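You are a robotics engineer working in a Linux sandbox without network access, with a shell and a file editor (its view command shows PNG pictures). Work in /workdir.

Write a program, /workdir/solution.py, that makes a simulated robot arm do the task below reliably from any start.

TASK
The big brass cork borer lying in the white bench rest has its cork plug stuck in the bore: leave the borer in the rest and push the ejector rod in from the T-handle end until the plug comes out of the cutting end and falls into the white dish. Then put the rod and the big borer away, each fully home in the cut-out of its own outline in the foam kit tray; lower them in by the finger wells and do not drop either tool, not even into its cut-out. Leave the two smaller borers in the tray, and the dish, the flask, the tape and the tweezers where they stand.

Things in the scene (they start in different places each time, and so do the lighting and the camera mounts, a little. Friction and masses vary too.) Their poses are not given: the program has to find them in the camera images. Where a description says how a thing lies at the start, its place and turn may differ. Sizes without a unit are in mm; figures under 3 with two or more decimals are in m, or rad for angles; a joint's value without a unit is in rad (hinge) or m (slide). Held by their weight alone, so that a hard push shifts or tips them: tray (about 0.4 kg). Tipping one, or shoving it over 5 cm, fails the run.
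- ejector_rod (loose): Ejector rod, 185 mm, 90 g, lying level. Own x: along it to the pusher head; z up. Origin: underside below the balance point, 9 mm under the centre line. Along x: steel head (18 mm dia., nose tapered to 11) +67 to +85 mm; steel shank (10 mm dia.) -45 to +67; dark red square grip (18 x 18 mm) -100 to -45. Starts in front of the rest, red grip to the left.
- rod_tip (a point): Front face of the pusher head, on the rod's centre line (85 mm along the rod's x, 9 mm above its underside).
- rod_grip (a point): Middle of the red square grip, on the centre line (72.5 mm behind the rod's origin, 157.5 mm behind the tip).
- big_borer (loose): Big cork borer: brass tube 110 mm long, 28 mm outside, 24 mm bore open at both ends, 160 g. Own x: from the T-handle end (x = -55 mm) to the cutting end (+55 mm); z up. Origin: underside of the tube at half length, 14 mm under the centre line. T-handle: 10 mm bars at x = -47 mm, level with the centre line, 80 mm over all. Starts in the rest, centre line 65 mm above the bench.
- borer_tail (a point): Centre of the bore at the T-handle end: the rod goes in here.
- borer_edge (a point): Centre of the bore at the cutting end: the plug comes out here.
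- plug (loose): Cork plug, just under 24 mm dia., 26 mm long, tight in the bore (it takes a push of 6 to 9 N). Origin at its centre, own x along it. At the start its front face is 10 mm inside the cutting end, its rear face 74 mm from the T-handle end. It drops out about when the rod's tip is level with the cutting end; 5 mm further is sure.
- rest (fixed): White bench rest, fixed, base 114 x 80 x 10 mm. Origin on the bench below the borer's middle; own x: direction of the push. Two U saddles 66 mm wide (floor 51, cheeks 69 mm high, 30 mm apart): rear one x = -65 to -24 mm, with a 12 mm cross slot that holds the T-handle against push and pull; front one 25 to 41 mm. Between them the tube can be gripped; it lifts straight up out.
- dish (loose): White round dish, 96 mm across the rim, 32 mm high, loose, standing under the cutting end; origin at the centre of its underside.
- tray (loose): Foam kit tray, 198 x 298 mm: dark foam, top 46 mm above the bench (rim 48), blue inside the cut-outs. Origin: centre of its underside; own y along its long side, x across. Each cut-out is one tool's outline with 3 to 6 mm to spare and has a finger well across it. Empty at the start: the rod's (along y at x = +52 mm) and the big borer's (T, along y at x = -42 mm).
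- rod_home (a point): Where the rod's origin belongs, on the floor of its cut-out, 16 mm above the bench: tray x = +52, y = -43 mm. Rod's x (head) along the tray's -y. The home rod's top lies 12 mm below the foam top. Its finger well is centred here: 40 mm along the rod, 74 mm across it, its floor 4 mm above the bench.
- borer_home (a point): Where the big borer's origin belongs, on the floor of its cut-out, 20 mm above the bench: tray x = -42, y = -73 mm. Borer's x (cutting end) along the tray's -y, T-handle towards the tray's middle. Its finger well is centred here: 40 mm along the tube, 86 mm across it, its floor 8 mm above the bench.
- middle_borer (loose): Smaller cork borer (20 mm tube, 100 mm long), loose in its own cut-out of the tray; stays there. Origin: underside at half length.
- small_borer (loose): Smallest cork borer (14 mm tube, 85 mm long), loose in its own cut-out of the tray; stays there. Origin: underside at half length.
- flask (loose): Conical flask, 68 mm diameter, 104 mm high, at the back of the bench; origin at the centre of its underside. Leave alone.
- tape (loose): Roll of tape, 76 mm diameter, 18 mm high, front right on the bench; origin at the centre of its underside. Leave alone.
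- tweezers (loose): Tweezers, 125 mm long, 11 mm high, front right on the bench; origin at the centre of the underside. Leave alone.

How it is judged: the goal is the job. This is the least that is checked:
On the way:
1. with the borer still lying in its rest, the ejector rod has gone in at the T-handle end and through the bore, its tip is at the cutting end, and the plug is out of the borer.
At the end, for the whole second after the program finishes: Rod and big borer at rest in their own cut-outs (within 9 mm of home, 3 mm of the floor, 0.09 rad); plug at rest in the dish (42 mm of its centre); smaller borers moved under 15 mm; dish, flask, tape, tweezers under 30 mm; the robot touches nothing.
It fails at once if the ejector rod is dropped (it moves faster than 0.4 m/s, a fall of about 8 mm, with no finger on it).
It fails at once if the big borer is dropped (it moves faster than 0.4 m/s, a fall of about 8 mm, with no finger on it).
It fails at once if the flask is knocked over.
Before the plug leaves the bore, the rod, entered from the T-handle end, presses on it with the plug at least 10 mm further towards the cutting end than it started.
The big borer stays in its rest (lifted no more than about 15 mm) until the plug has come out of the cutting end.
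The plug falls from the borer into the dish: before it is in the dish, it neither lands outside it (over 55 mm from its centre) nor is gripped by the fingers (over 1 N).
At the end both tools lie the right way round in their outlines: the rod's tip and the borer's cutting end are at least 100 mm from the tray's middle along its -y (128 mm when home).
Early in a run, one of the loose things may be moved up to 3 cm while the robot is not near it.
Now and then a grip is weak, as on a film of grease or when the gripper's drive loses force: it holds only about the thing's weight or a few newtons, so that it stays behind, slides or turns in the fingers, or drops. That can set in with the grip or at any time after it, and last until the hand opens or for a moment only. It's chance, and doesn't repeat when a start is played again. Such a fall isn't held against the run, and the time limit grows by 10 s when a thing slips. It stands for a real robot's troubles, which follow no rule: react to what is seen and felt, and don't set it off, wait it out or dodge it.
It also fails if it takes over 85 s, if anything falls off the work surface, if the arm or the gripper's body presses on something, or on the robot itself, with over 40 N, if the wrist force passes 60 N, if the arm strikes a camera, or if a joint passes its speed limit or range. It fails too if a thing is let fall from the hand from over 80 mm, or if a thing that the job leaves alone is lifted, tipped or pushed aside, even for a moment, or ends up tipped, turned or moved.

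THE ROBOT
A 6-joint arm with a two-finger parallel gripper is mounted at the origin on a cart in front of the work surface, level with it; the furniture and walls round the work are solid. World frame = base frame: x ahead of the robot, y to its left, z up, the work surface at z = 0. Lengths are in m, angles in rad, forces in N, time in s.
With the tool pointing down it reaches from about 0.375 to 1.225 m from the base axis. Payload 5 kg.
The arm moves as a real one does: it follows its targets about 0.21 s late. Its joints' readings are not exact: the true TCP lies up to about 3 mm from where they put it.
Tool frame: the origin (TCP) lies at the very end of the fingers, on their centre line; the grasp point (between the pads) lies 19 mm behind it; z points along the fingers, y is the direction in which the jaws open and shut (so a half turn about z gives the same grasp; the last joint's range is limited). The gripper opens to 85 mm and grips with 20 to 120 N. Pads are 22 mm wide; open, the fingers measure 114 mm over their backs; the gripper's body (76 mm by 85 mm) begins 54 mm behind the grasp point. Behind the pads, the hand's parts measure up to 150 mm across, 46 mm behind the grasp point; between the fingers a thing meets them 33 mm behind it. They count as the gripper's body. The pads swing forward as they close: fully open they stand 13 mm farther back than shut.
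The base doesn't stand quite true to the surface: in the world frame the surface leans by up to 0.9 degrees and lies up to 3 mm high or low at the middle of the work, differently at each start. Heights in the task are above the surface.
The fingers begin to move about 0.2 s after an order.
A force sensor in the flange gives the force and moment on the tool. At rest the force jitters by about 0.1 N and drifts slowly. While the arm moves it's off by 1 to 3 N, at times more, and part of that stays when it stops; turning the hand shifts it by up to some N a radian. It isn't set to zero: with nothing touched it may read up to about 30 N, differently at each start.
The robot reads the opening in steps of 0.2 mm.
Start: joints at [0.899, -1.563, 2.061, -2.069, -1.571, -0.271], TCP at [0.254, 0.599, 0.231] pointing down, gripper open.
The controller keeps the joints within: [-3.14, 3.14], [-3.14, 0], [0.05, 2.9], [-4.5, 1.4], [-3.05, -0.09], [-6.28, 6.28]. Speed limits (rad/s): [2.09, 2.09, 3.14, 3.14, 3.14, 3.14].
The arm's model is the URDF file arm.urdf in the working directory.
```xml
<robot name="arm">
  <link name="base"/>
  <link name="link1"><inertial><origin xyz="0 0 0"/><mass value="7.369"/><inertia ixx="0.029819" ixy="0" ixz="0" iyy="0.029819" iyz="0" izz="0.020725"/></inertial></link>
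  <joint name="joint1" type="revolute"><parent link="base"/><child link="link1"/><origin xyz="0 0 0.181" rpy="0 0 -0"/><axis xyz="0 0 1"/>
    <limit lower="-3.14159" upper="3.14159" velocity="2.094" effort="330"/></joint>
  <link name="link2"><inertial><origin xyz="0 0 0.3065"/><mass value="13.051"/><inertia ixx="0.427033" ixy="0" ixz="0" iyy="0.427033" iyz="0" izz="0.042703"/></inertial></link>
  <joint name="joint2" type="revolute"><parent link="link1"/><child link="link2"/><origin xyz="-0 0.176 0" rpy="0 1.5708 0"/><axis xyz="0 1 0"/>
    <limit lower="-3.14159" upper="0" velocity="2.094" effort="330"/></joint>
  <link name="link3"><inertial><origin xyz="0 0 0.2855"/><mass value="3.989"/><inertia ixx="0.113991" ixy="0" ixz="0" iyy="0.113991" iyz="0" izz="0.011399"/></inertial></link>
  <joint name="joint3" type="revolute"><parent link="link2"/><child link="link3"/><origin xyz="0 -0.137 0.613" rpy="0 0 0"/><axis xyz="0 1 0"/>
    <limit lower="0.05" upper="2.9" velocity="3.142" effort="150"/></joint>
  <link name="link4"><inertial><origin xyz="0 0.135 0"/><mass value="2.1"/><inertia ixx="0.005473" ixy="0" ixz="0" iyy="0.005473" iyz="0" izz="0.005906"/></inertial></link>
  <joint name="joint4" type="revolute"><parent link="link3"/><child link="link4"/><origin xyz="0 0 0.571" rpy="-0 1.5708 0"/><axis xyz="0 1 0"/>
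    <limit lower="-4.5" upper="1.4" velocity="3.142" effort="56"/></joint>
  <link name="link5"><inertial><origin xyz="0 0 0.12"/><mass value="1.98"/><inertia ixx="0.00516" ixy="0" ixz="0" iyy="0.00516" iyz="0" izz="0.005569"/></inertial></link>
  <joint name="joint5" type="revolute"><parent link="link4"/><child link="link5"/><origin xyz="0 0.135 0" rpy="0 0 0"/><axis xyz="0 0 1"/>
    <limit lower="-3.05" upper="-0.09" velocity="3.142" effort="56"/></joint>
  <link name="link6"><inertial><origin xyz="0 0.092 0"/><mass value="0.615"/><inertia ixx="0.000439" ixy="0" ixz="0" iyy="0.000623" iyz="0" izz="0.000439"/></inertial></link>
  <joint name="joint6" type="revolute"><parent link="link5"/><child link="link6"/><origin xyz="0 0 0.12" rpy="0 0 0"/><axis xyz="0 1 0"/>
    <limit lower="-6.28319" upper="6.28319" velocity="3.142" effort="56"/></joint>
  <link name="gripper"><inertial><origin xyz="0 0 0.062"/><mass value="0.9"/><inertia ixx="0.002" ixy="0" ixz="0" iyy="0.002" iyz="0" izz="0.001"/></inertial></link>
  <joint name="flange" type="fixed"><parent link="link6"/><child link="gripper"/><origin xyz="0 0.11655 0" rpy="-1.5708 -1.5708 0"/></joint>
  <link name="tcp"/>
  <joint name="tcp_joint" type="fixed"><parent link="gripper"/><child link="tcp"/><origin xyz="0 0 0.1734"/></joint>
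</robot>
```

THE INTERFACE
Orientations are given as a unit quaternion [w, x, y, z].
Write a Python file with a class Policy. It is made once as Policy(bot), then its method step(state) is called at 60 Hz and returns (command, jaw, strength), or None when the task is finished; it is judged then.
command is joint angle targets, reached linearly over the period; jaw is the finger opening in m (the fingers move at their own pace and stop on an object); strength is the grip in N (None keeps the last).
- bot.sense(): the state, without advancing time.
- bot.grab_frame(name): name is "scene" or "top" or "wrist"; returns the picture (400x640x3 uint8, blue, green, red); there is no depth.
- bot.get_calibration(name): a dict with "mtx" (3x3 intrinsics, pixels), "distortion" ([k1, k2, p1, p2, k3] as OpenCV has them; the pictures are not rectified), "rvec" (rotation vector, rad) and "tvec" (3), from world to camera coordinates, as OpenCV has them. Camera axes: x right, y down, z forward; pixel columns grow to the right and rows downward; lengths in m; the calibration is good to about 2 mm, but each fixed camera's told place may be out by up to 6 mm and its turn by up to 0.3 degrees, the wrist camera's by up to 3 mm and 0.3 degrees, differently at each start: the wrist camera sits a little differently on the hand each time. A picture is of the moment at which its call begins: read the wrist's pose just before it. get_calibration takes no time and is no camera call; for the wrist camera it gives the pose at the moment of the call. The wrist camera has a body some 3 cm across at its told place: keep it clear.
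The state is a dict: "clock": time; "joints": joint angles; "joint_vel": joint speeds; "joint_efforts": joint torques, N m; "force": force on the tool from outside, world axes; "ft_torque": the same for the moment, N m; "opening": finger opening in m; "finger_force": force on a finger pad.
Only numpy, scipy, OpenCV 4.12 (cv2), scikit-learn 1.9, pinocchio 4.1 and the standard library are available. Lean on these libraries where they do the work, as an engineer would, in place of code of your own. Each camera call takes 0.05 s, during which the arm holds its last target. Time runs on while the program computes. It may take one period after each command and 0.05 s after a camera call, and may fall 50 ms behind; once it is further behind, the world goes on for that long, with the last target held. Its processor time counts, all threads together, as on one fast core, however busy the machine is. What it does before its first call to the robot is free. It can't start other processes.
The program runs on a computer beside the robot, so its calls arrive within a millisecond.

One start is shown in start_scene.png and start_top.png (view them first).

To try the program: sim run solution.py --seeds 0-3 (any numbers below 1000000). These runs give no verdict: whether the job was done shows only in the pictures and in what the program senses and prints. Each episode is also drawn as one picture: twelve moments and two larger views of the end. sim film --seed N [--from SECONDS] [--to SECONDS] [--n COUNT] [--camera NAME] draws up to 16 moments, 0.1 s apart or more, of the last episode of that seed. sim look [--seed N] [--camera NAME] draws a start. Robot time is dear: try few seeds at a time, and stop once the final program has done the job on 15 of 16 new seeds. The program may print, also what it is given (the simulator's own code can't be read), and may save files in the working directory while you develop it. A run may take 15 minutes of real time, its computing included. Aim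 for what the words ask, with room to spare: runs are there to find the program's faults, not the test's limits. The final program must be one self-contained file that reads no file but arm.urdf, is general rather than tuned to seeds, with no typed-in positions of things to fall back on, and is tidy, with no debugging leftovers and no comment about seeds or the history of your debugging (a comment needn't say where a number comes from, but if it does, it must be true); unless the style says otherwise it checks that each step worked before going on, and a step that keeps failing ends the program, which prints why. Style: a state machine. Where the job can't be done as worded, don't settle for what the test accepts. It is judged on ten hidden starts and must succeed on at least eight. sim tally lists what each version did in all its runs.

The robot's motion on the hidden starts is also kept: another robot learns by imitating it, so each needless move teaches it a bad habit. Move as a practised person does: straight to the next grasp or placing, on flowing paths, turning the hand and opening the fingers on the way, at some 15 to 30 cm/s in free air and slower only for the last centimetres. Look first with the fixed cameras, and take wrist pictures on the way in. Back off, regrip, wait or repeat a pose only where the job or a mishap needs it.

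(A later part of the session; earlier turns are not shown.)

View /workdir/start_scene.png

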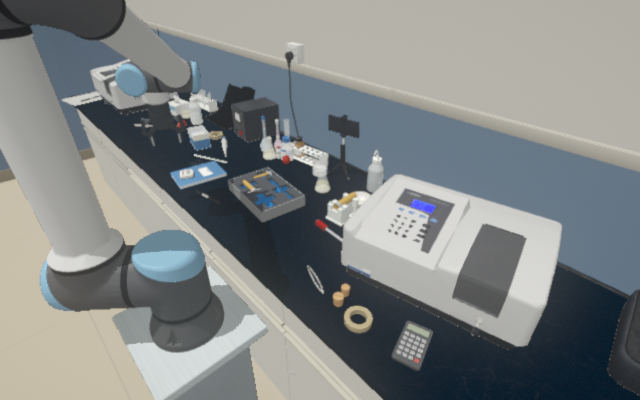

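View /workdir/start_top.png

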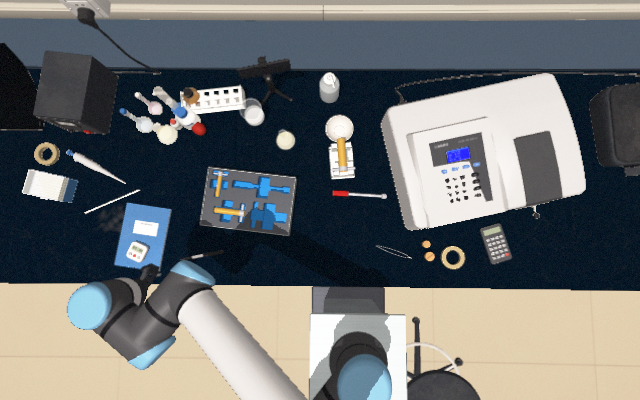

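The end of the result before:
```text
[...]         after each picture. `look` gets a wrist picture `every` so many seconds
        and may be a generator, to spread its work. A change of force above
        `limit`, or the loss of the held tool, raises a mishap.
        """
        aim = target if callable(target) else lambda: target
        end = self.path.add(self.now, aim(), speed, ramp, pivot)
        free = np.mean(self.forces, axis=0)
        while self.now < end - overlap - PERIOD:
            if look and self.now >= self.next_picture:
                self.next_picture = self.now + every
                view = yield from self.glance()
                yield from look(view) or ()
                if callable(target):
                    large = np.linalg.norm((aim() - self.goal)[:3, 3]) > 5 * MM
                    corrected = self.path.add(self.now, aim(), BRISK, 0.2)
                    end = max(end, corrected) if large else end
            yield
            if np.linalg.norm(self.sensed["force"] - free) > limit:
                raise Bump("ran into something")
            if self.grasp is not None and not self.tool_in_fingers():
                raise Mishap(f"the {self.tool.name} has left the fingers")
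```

```bash
cd /workdir && python -m pyflakes solution.py 2>&1 | head; awk 'length>112' solution.py | wc -l; time sim run solution.py --seeds 100-103
```

```text
0
seed 100: ran (24.9 s, 0.12 s of it while the program computed)
  peaks (forces smoothed over 0.04 s; joint_speed as a share of its limit): {'wrist_N': 12.46, 'joint_speed': 0.61}
  printed:
    Done at 23.6 s: plug in the dish, rod and borer home.
seed 101: ran (25.87 s, 0.11 s of it while the program computed)
  peaks (forces smoothed over 0.04 s; joint_speed as a share of its limit): {'wrist_N': 11.32, 'joint_speed': 0.66}
  printed:
    Done at 24.6 s: plug in the dish, rod and borer home.
seed 102: ran (25.77 s, 0.07 s of it while the program computed)
  peaks (forces smoothed over 0.04 s; joint_speed as a share of its limit): {'wrist_N': 13.01, 'joint_speed': 0.61}
  printed:
    Done at 24.5 s: plug in the dish, rod and borer home.
seed 103: ran (29.58 s, 0.12 s of it while the program computed)
  peaks (forces smoothed over 0.04 s; joint_speed as a share of its limit): {'wrist_N': 15.9, 'joint_speed': 0.62}
  printed:
    22.5 s, STOW: the tray is not where it was expected
    Done at 28.3 s: plug in the dish, rod and borer home.
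seed 100 drawn, picture: /workdir/pics/film_41_100.png
seed 101 drawn, picture: /workdir/pics/film_41_101.png
seed 102 drawn, picture: /workdir/pics/film_41_102.png
seed 103 drawn, picture: /workdir/pics/film_41_103.png
4 run

real	4m32.405s
user	0m0.075s
sys	0m0.026s
```

View /workdir/pics/film_41_103.png

View /workdir/pics/film_41_100.png

View /workdir/pics/film_41_101.png

View /workdir/pics/film_41_102.png

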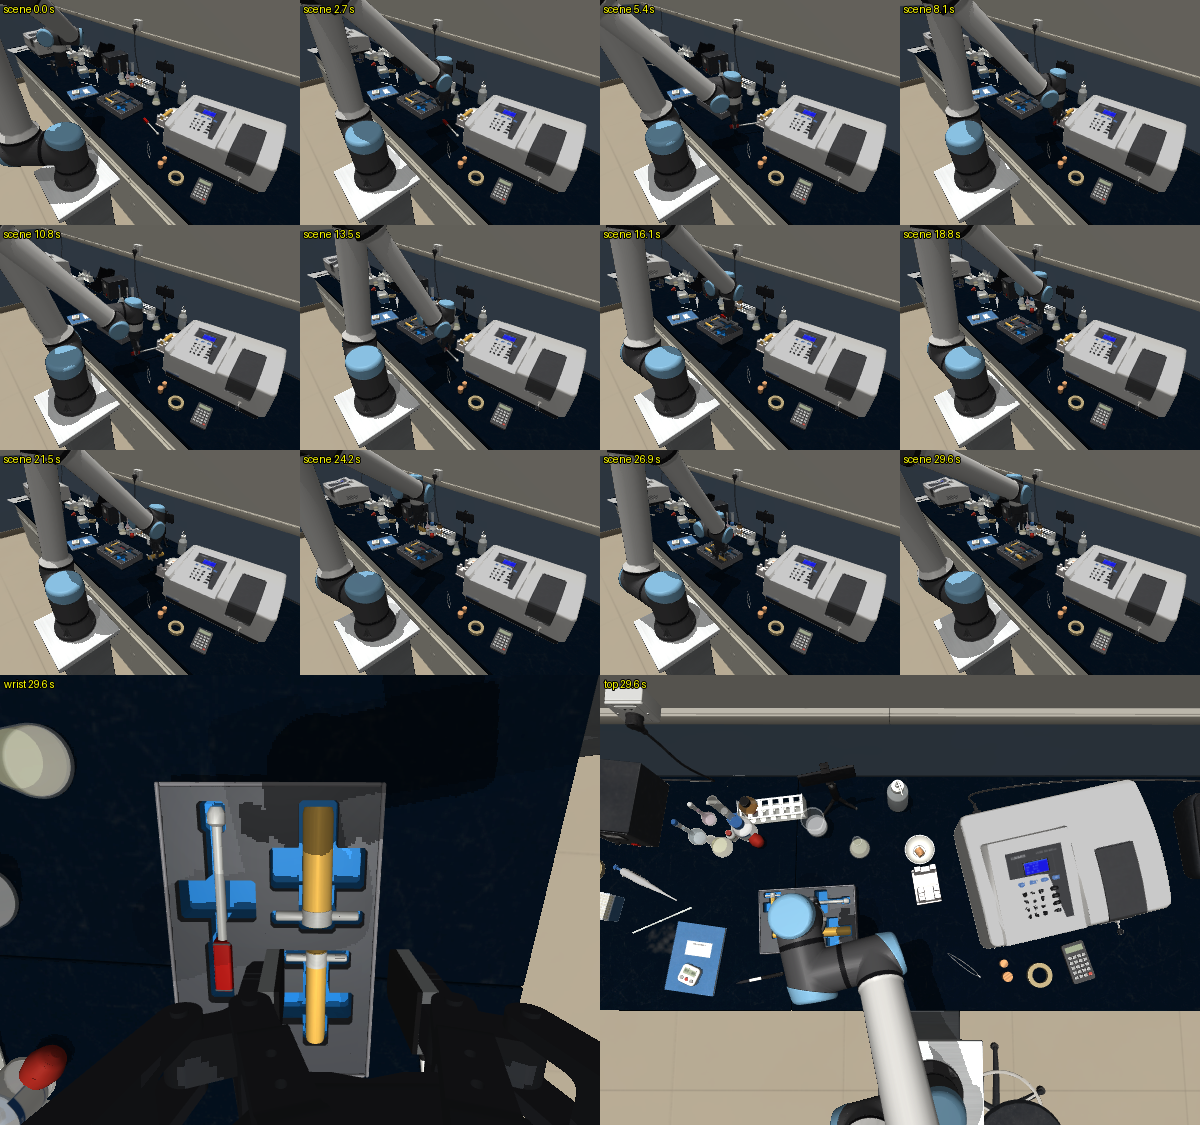

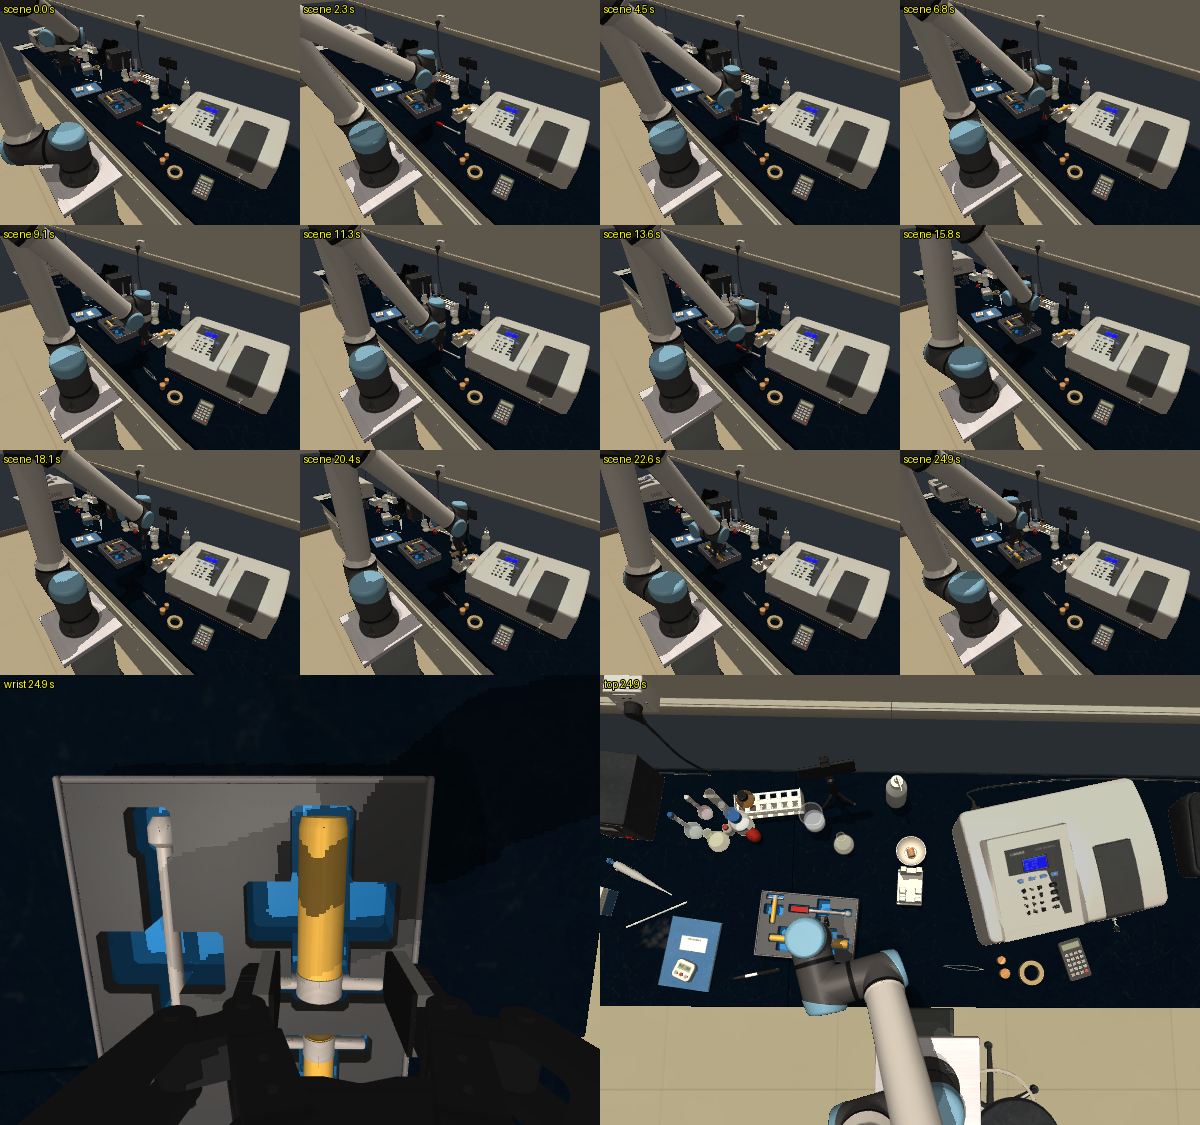

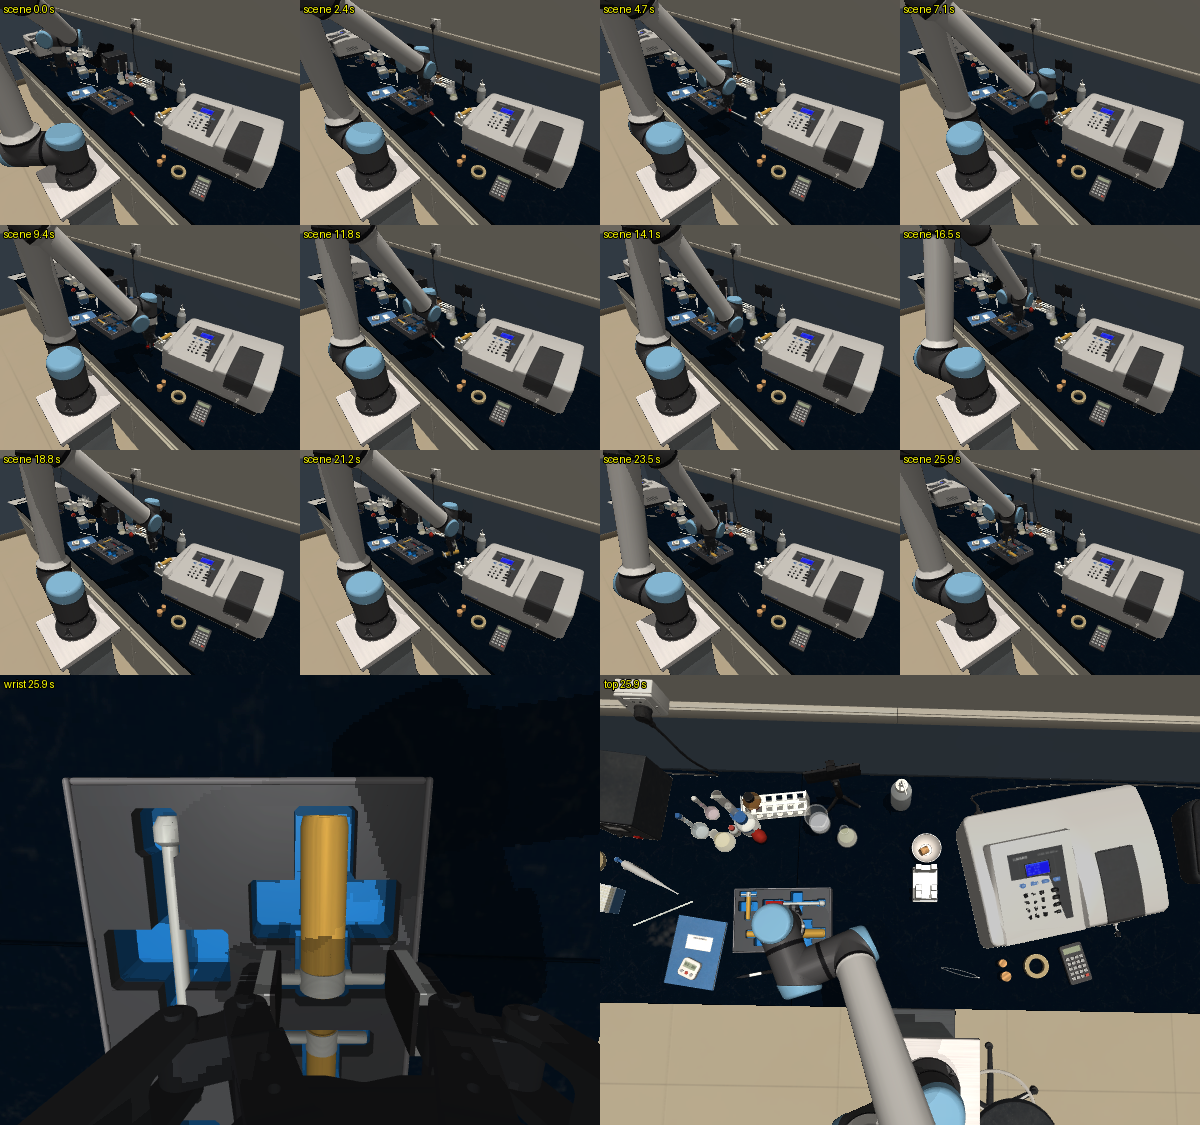

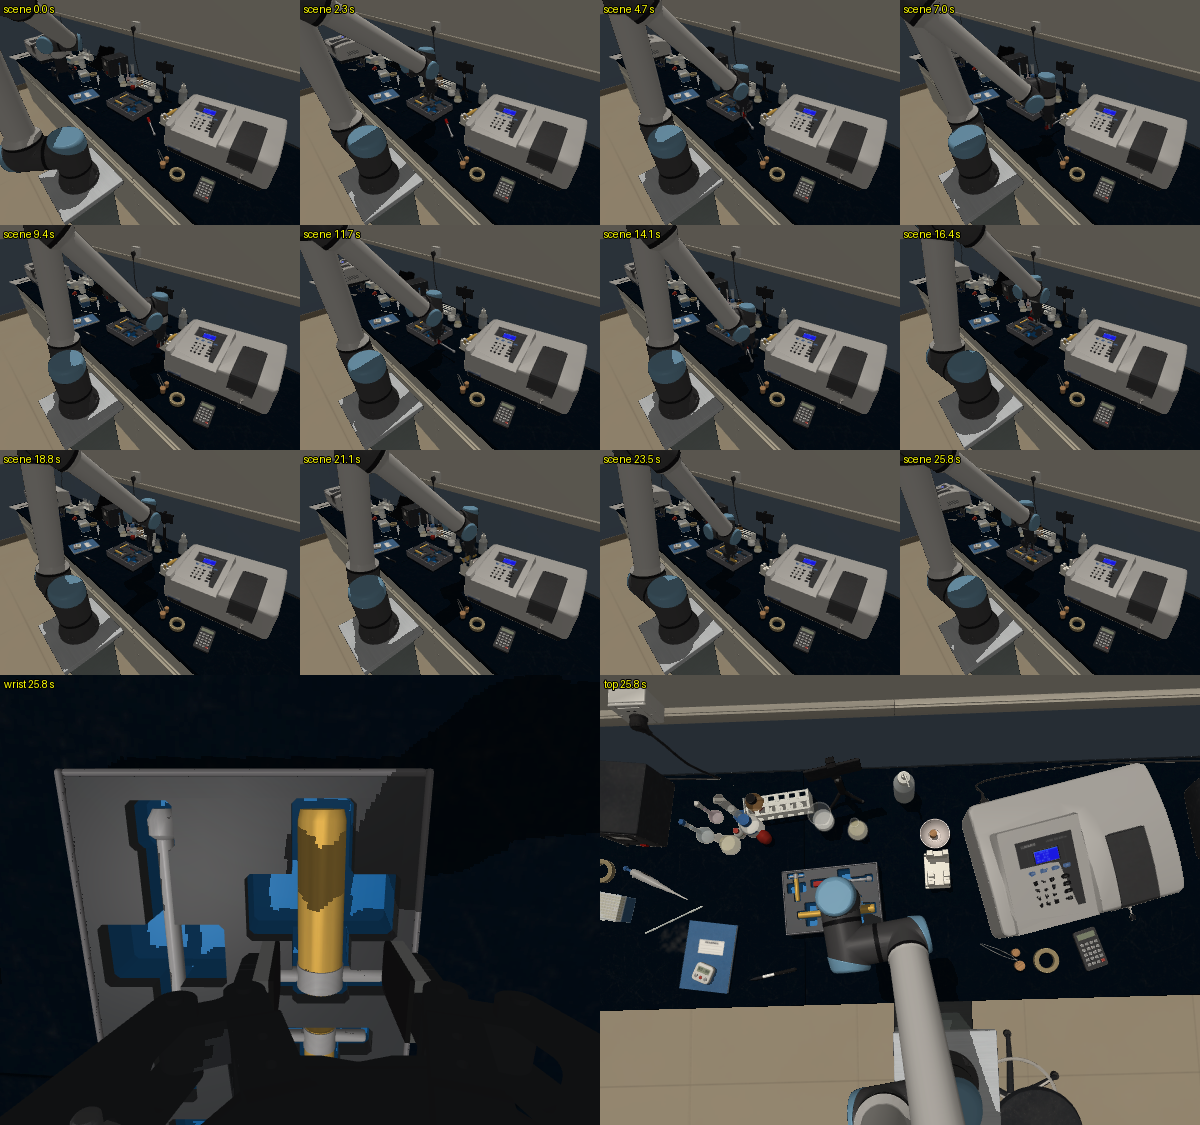

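```bash
cd /workdir && cat dev/dbg.py dev/rv.py dev/replay.py; sim run dev/dbg.py --seeds 103 | tail -60
```

```text
import sys,time,pickle,os;sys.path.insert(0,'/workdir')
import numpy as np, solution as S
np.set_printoptions(precision=2,suppress=True,linewidth=200)
class Policy(S.Policy):
    def __init__(s,bot):
        super().__init__(bot);s.log=[];s.pics=[];s.name=None;s.saved=0;s.slow=0
        for n in 'survey pick push regrip withdraw set_down stow find'.split():
            setattr(s,n,s.wrapped(n,getattr(s,n)))
    def wrapped(s,n,f):
        def g():
            print('%.2f'%s.now,n,s.tool.name,'sc',s.scene.mean[:9]*1e3 if n=='push' else '');s.cur=n;s.dump()
            return (yield from f())
        return g
    def dump(s):
        if s.name is None:s.name='/workdir/data/run_%d_%d'%(time.time(),os.getpid()*7919%100000+np.random.default_rng().integers(1000));print(s.name)
        with open(s.name,'ab') as f: pickle.dump((s.log,s.pics),f)
        s.log=[];s.pics=[]
    def picture(s,c):
        st=s.sensed;cal=s.bot.get_calibration(c);v=super().picture(c)
        s.pics.append((c,st,cal,v.image,s.cur,s.scene.mean.copy(),s.scene.middle.copy(),s.held));s.dump();return v
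    def shift_in_hand(s,*a,**k):
        r=super().shift_in_hand(*a,**k)
        if r is None or abs(r[0])>.0012 or abs(r[2])>.002 or abs(r[3])>.02:print('  %.2f inhand'%s.now,None if r is None else r*1e3)
        return r
    def lower(s,pose,speed):
        yield from super().lower(pose,speed);print('  touch dz %.2f'%((s.hand-pose)[2,3]*1e3))
    def close_on(s,g):
        print('  grasp',s.goal[:3,3]*1e3,s.path.goal[3:],'bench %.1f'%(s.bench_height(s.goal)*1e3))
        return (yield from super().close_on(g))
    def hand_at_depth(s,d):
        if d==S.ENTERED: print('  rest',s.rest[:3,3]*1e3,S.heading(s.rest)*1e3,'top',s.scene.mean[24:]*1e3)
        return super().hand_at_depth(d)
    def reach_for(s,g):
        yield from super().reach_for(g)
        if g.tool is S.BORER:
            d=S.inverse(s.rest)@s.scene.pose(S.BORER);print('  borer in rest frame',d[:3,3]*1e3,S.heading(d)*1e3)
    def step(s,st):
        w=s.grasp is not None and st['finger_force']<.6*s.strength
        if w!=getattr(s,'w',False):print('  %.2f weak'%st['clock'],w,round(st['finger_force'],1))
        s.w=w
        r=super().step(st)
        if r is None:s.dump()
        else:s.log.append((st,r[0],s.jaw,s.cur))
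        return r
VERB=1
import sys,pickle,glob;sys.path.insert(0,'/workdir')
import solution as S,numpy as np,cv2
np.set_printoptions(precision=2,suppress=True,linewidth=200)
arm=S.Arm()
def load(n=None):
    n=n or sorted(glob.glob('/workdir/data/run_*'))[-1]
    if not n.startswith('/'):n=glob.glob('/workdir/data/run_*'+n)[0]
    L=[];P=[]
    with open(n,'rb') as f:
        while True:
            try:l,p=pickle.load(f)
            except EOFError:break
            L+=l;P+=p
    return L,P
def view(p): return S.View(p[3],p[2],*((arm.forward(p[1]['joints']),arm.forward(p[1]['joints']-.001*p[1]['joint_vel'])) if p[0]=='wrist' else ()))
def scene(p):
    s=S.Scene();s.mean[:len(p[5])]=p[5];s.middle=p[6];return s
def sheet(P,t0,t1,skip=1,cols=4,k=.75,out='pics/m.png'):
    ims=[]
    for i,p in enumerate(P):
        if not t0<=p[1]['clock']<=t1:continue
        v=view(p);s=scene(P[min(i+1,len(P)-1)]);im=p[3].copy()
        for part in (S.TRAY,S.ROD,S.BORER):
            T=S.inverse(s.camera(v))@s.pose(part)
            for u in v.project(S.apply(T,part.edges(S.inverse(T)[:3,3]*1e3)[:,:3]*1e-3)):
                if abs(u).max()<2000:cv2.circle(im,(int(round(u[0])),int(round(u[1]))),1,(0,255,0),-1)
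        cv2.putText(im,'%d %.2f %s'%(i,p[1]['clock'],p[4]),(5,390),0,.7,(255,0,255),2);ims.append(cv2.resize(im,None,fx=k,fy=k,interpolation=cv2.INTER_AREA))
    ims=ims[::skip]
    while len(ims)%cols:ims.append(0*ims[0])
    cv2.imwrite(out,np.vstack([np.hstack(ims[i:i+cols]) for i in range(0,len(ims),cols)]))
def trace(L,t0,t1,skip=6):
    l=[x for x in L if t0<=x[0]['clock']<=t1];f0=l[0][0]['force'];m0=l[0][0]['ft_torque']
    for st,q,jaw,cur in l[::skip]:
        T=arm.forward(st['joints']);v=np.linalg.norm(arm.forward(st['joints']+1e-3*st['joint_vel'])[:3,3]-T[:3,3])*1e6
        print('%.2f'%st['clock'],cur,np.round(T[:3,3]*1e3,1),'%.2f v%.0f'%(S.heading(T),v),np.round(st['force']-f0,1),st['ft_torque']-m0,'%.1f %.0f'%(st['opening']*1e3,st['finger_force']))
from dev.rv import *
import os
def pol(p):
    o=S.Policy(None);o.scene=scene(p);o.sensed=p[1];return o
def inhand(P,verbose=True):
    o=None;last=None
    for i,p in enumerate(P):
        if p[7] is None or p[0]!='wrist' or p[1]['finger_force']<5: continue
        w=p[1]['opening'];g=S.BY_SHANK if w<.0125 else S.BY_GRIP if w<.02 else S.BY_TUBE
        if p[4]=='pick':
            o=pol(p);o.grasp=g;o.tool=g.tool;o.rest=o.scene.pose(S.BORER);o.held=o.held_as_seen=o.held_on_closing=p[7]
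            c=o.shift_in_hand(view(p),(2e-3,1.5e-3,.3e-3,.003,.02));print(i,'ref',g.width,None if c is None else c*1e3)
            if c is not None:o.held_as_seen=o.shifted(o.held,c)
            rows=[];continue
        if o is None:continue
        o.sensed=p[1];f=o.shift_in_hand;R=[]
        o.shift_in_hand=lambda *a,**k:(R.append(f(*a,**k)),R[-1])[1]
        try:o.watch_grip(view(p))
        except S.Mishap:pass
        del o.shift_in_hand
        c=R[0];print('   %.1f'%p[1]['clock'],p[4],None if c is None else np.round(c[[0,2,3]]*1e3,1),'DOUBT' if o.doubts else '',end=';')
    print()
def peaks(L):
    t=np.array([l[0]['clock'] for l in L]);F=np.array([l[0]['force'] for l in L])
    from scipy.ndimage import median_filter
    d=np.linalg.norm(F-median_filter(F,(121,1),mode='nearest'),axis=1);out=[]
    for i in np.argsort(-d):
        if d[i]<9:break
        if all(abs(t[i]-a)>.5 for a,_,_ in out):out.append((round(float(t[i]),2),L[i][3],round(d[i])))
    print('peaks',sorted(out))
seed 103: ran (29.58 s, 0.13 s of it while the program computed)
  peaks (forces smoothed over 0.04 s; joint_speed as a share of its limit): {'wrist_N': 14.71, 'joint_speed': 0.62}
  printed:
    0.00 survey rod sc 
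    /workdir/data/run_1799221954_22978
    0.20 pick rod sc 
      grasp [525.68  90.54  -1.52] [-1.78 -0.   -0.  ] bench -3.1
    3.82 push rod sc [-1.66 -0.51 -0.36  0.56 -1.03 -0.56 -3.1  -1.85 -2.28]
      rest [641.65  12.11  48.34] 161.00722376052377 top [ 4.98  0.3  -4.19 -1.2   4.3   0.51  0.4 ]
    9.08 withdraw rod sc 
    10.12 set_down rod sc 
      touch dz 0.10
    13.02 pick rod sc 
      grasp [506.84  20.47  -2.58] [-1.73  0.   -0.  ] bench -3.5
    14.30 stow rod sc 
      touch dz -0.13
    18.10 pick borer sc 
      borer in rest frame [ 0.26 -0.19 -0.27] 0.4406593334260897
      grasp [638.98  11.47  50.06] [ 0.16  0.   -0.  ] bench -3.0
    20.48 stow borer sc 
    22.5 s, STOW: the tray is not where it was expected
    23.67 stow borer sc 
      touch dz -0.45
    Done at 28.3 s: plug in the dish, rod and borer home.
seed 103 drawn, picture: /workdir/pics/film_42_103.png
1 run
```

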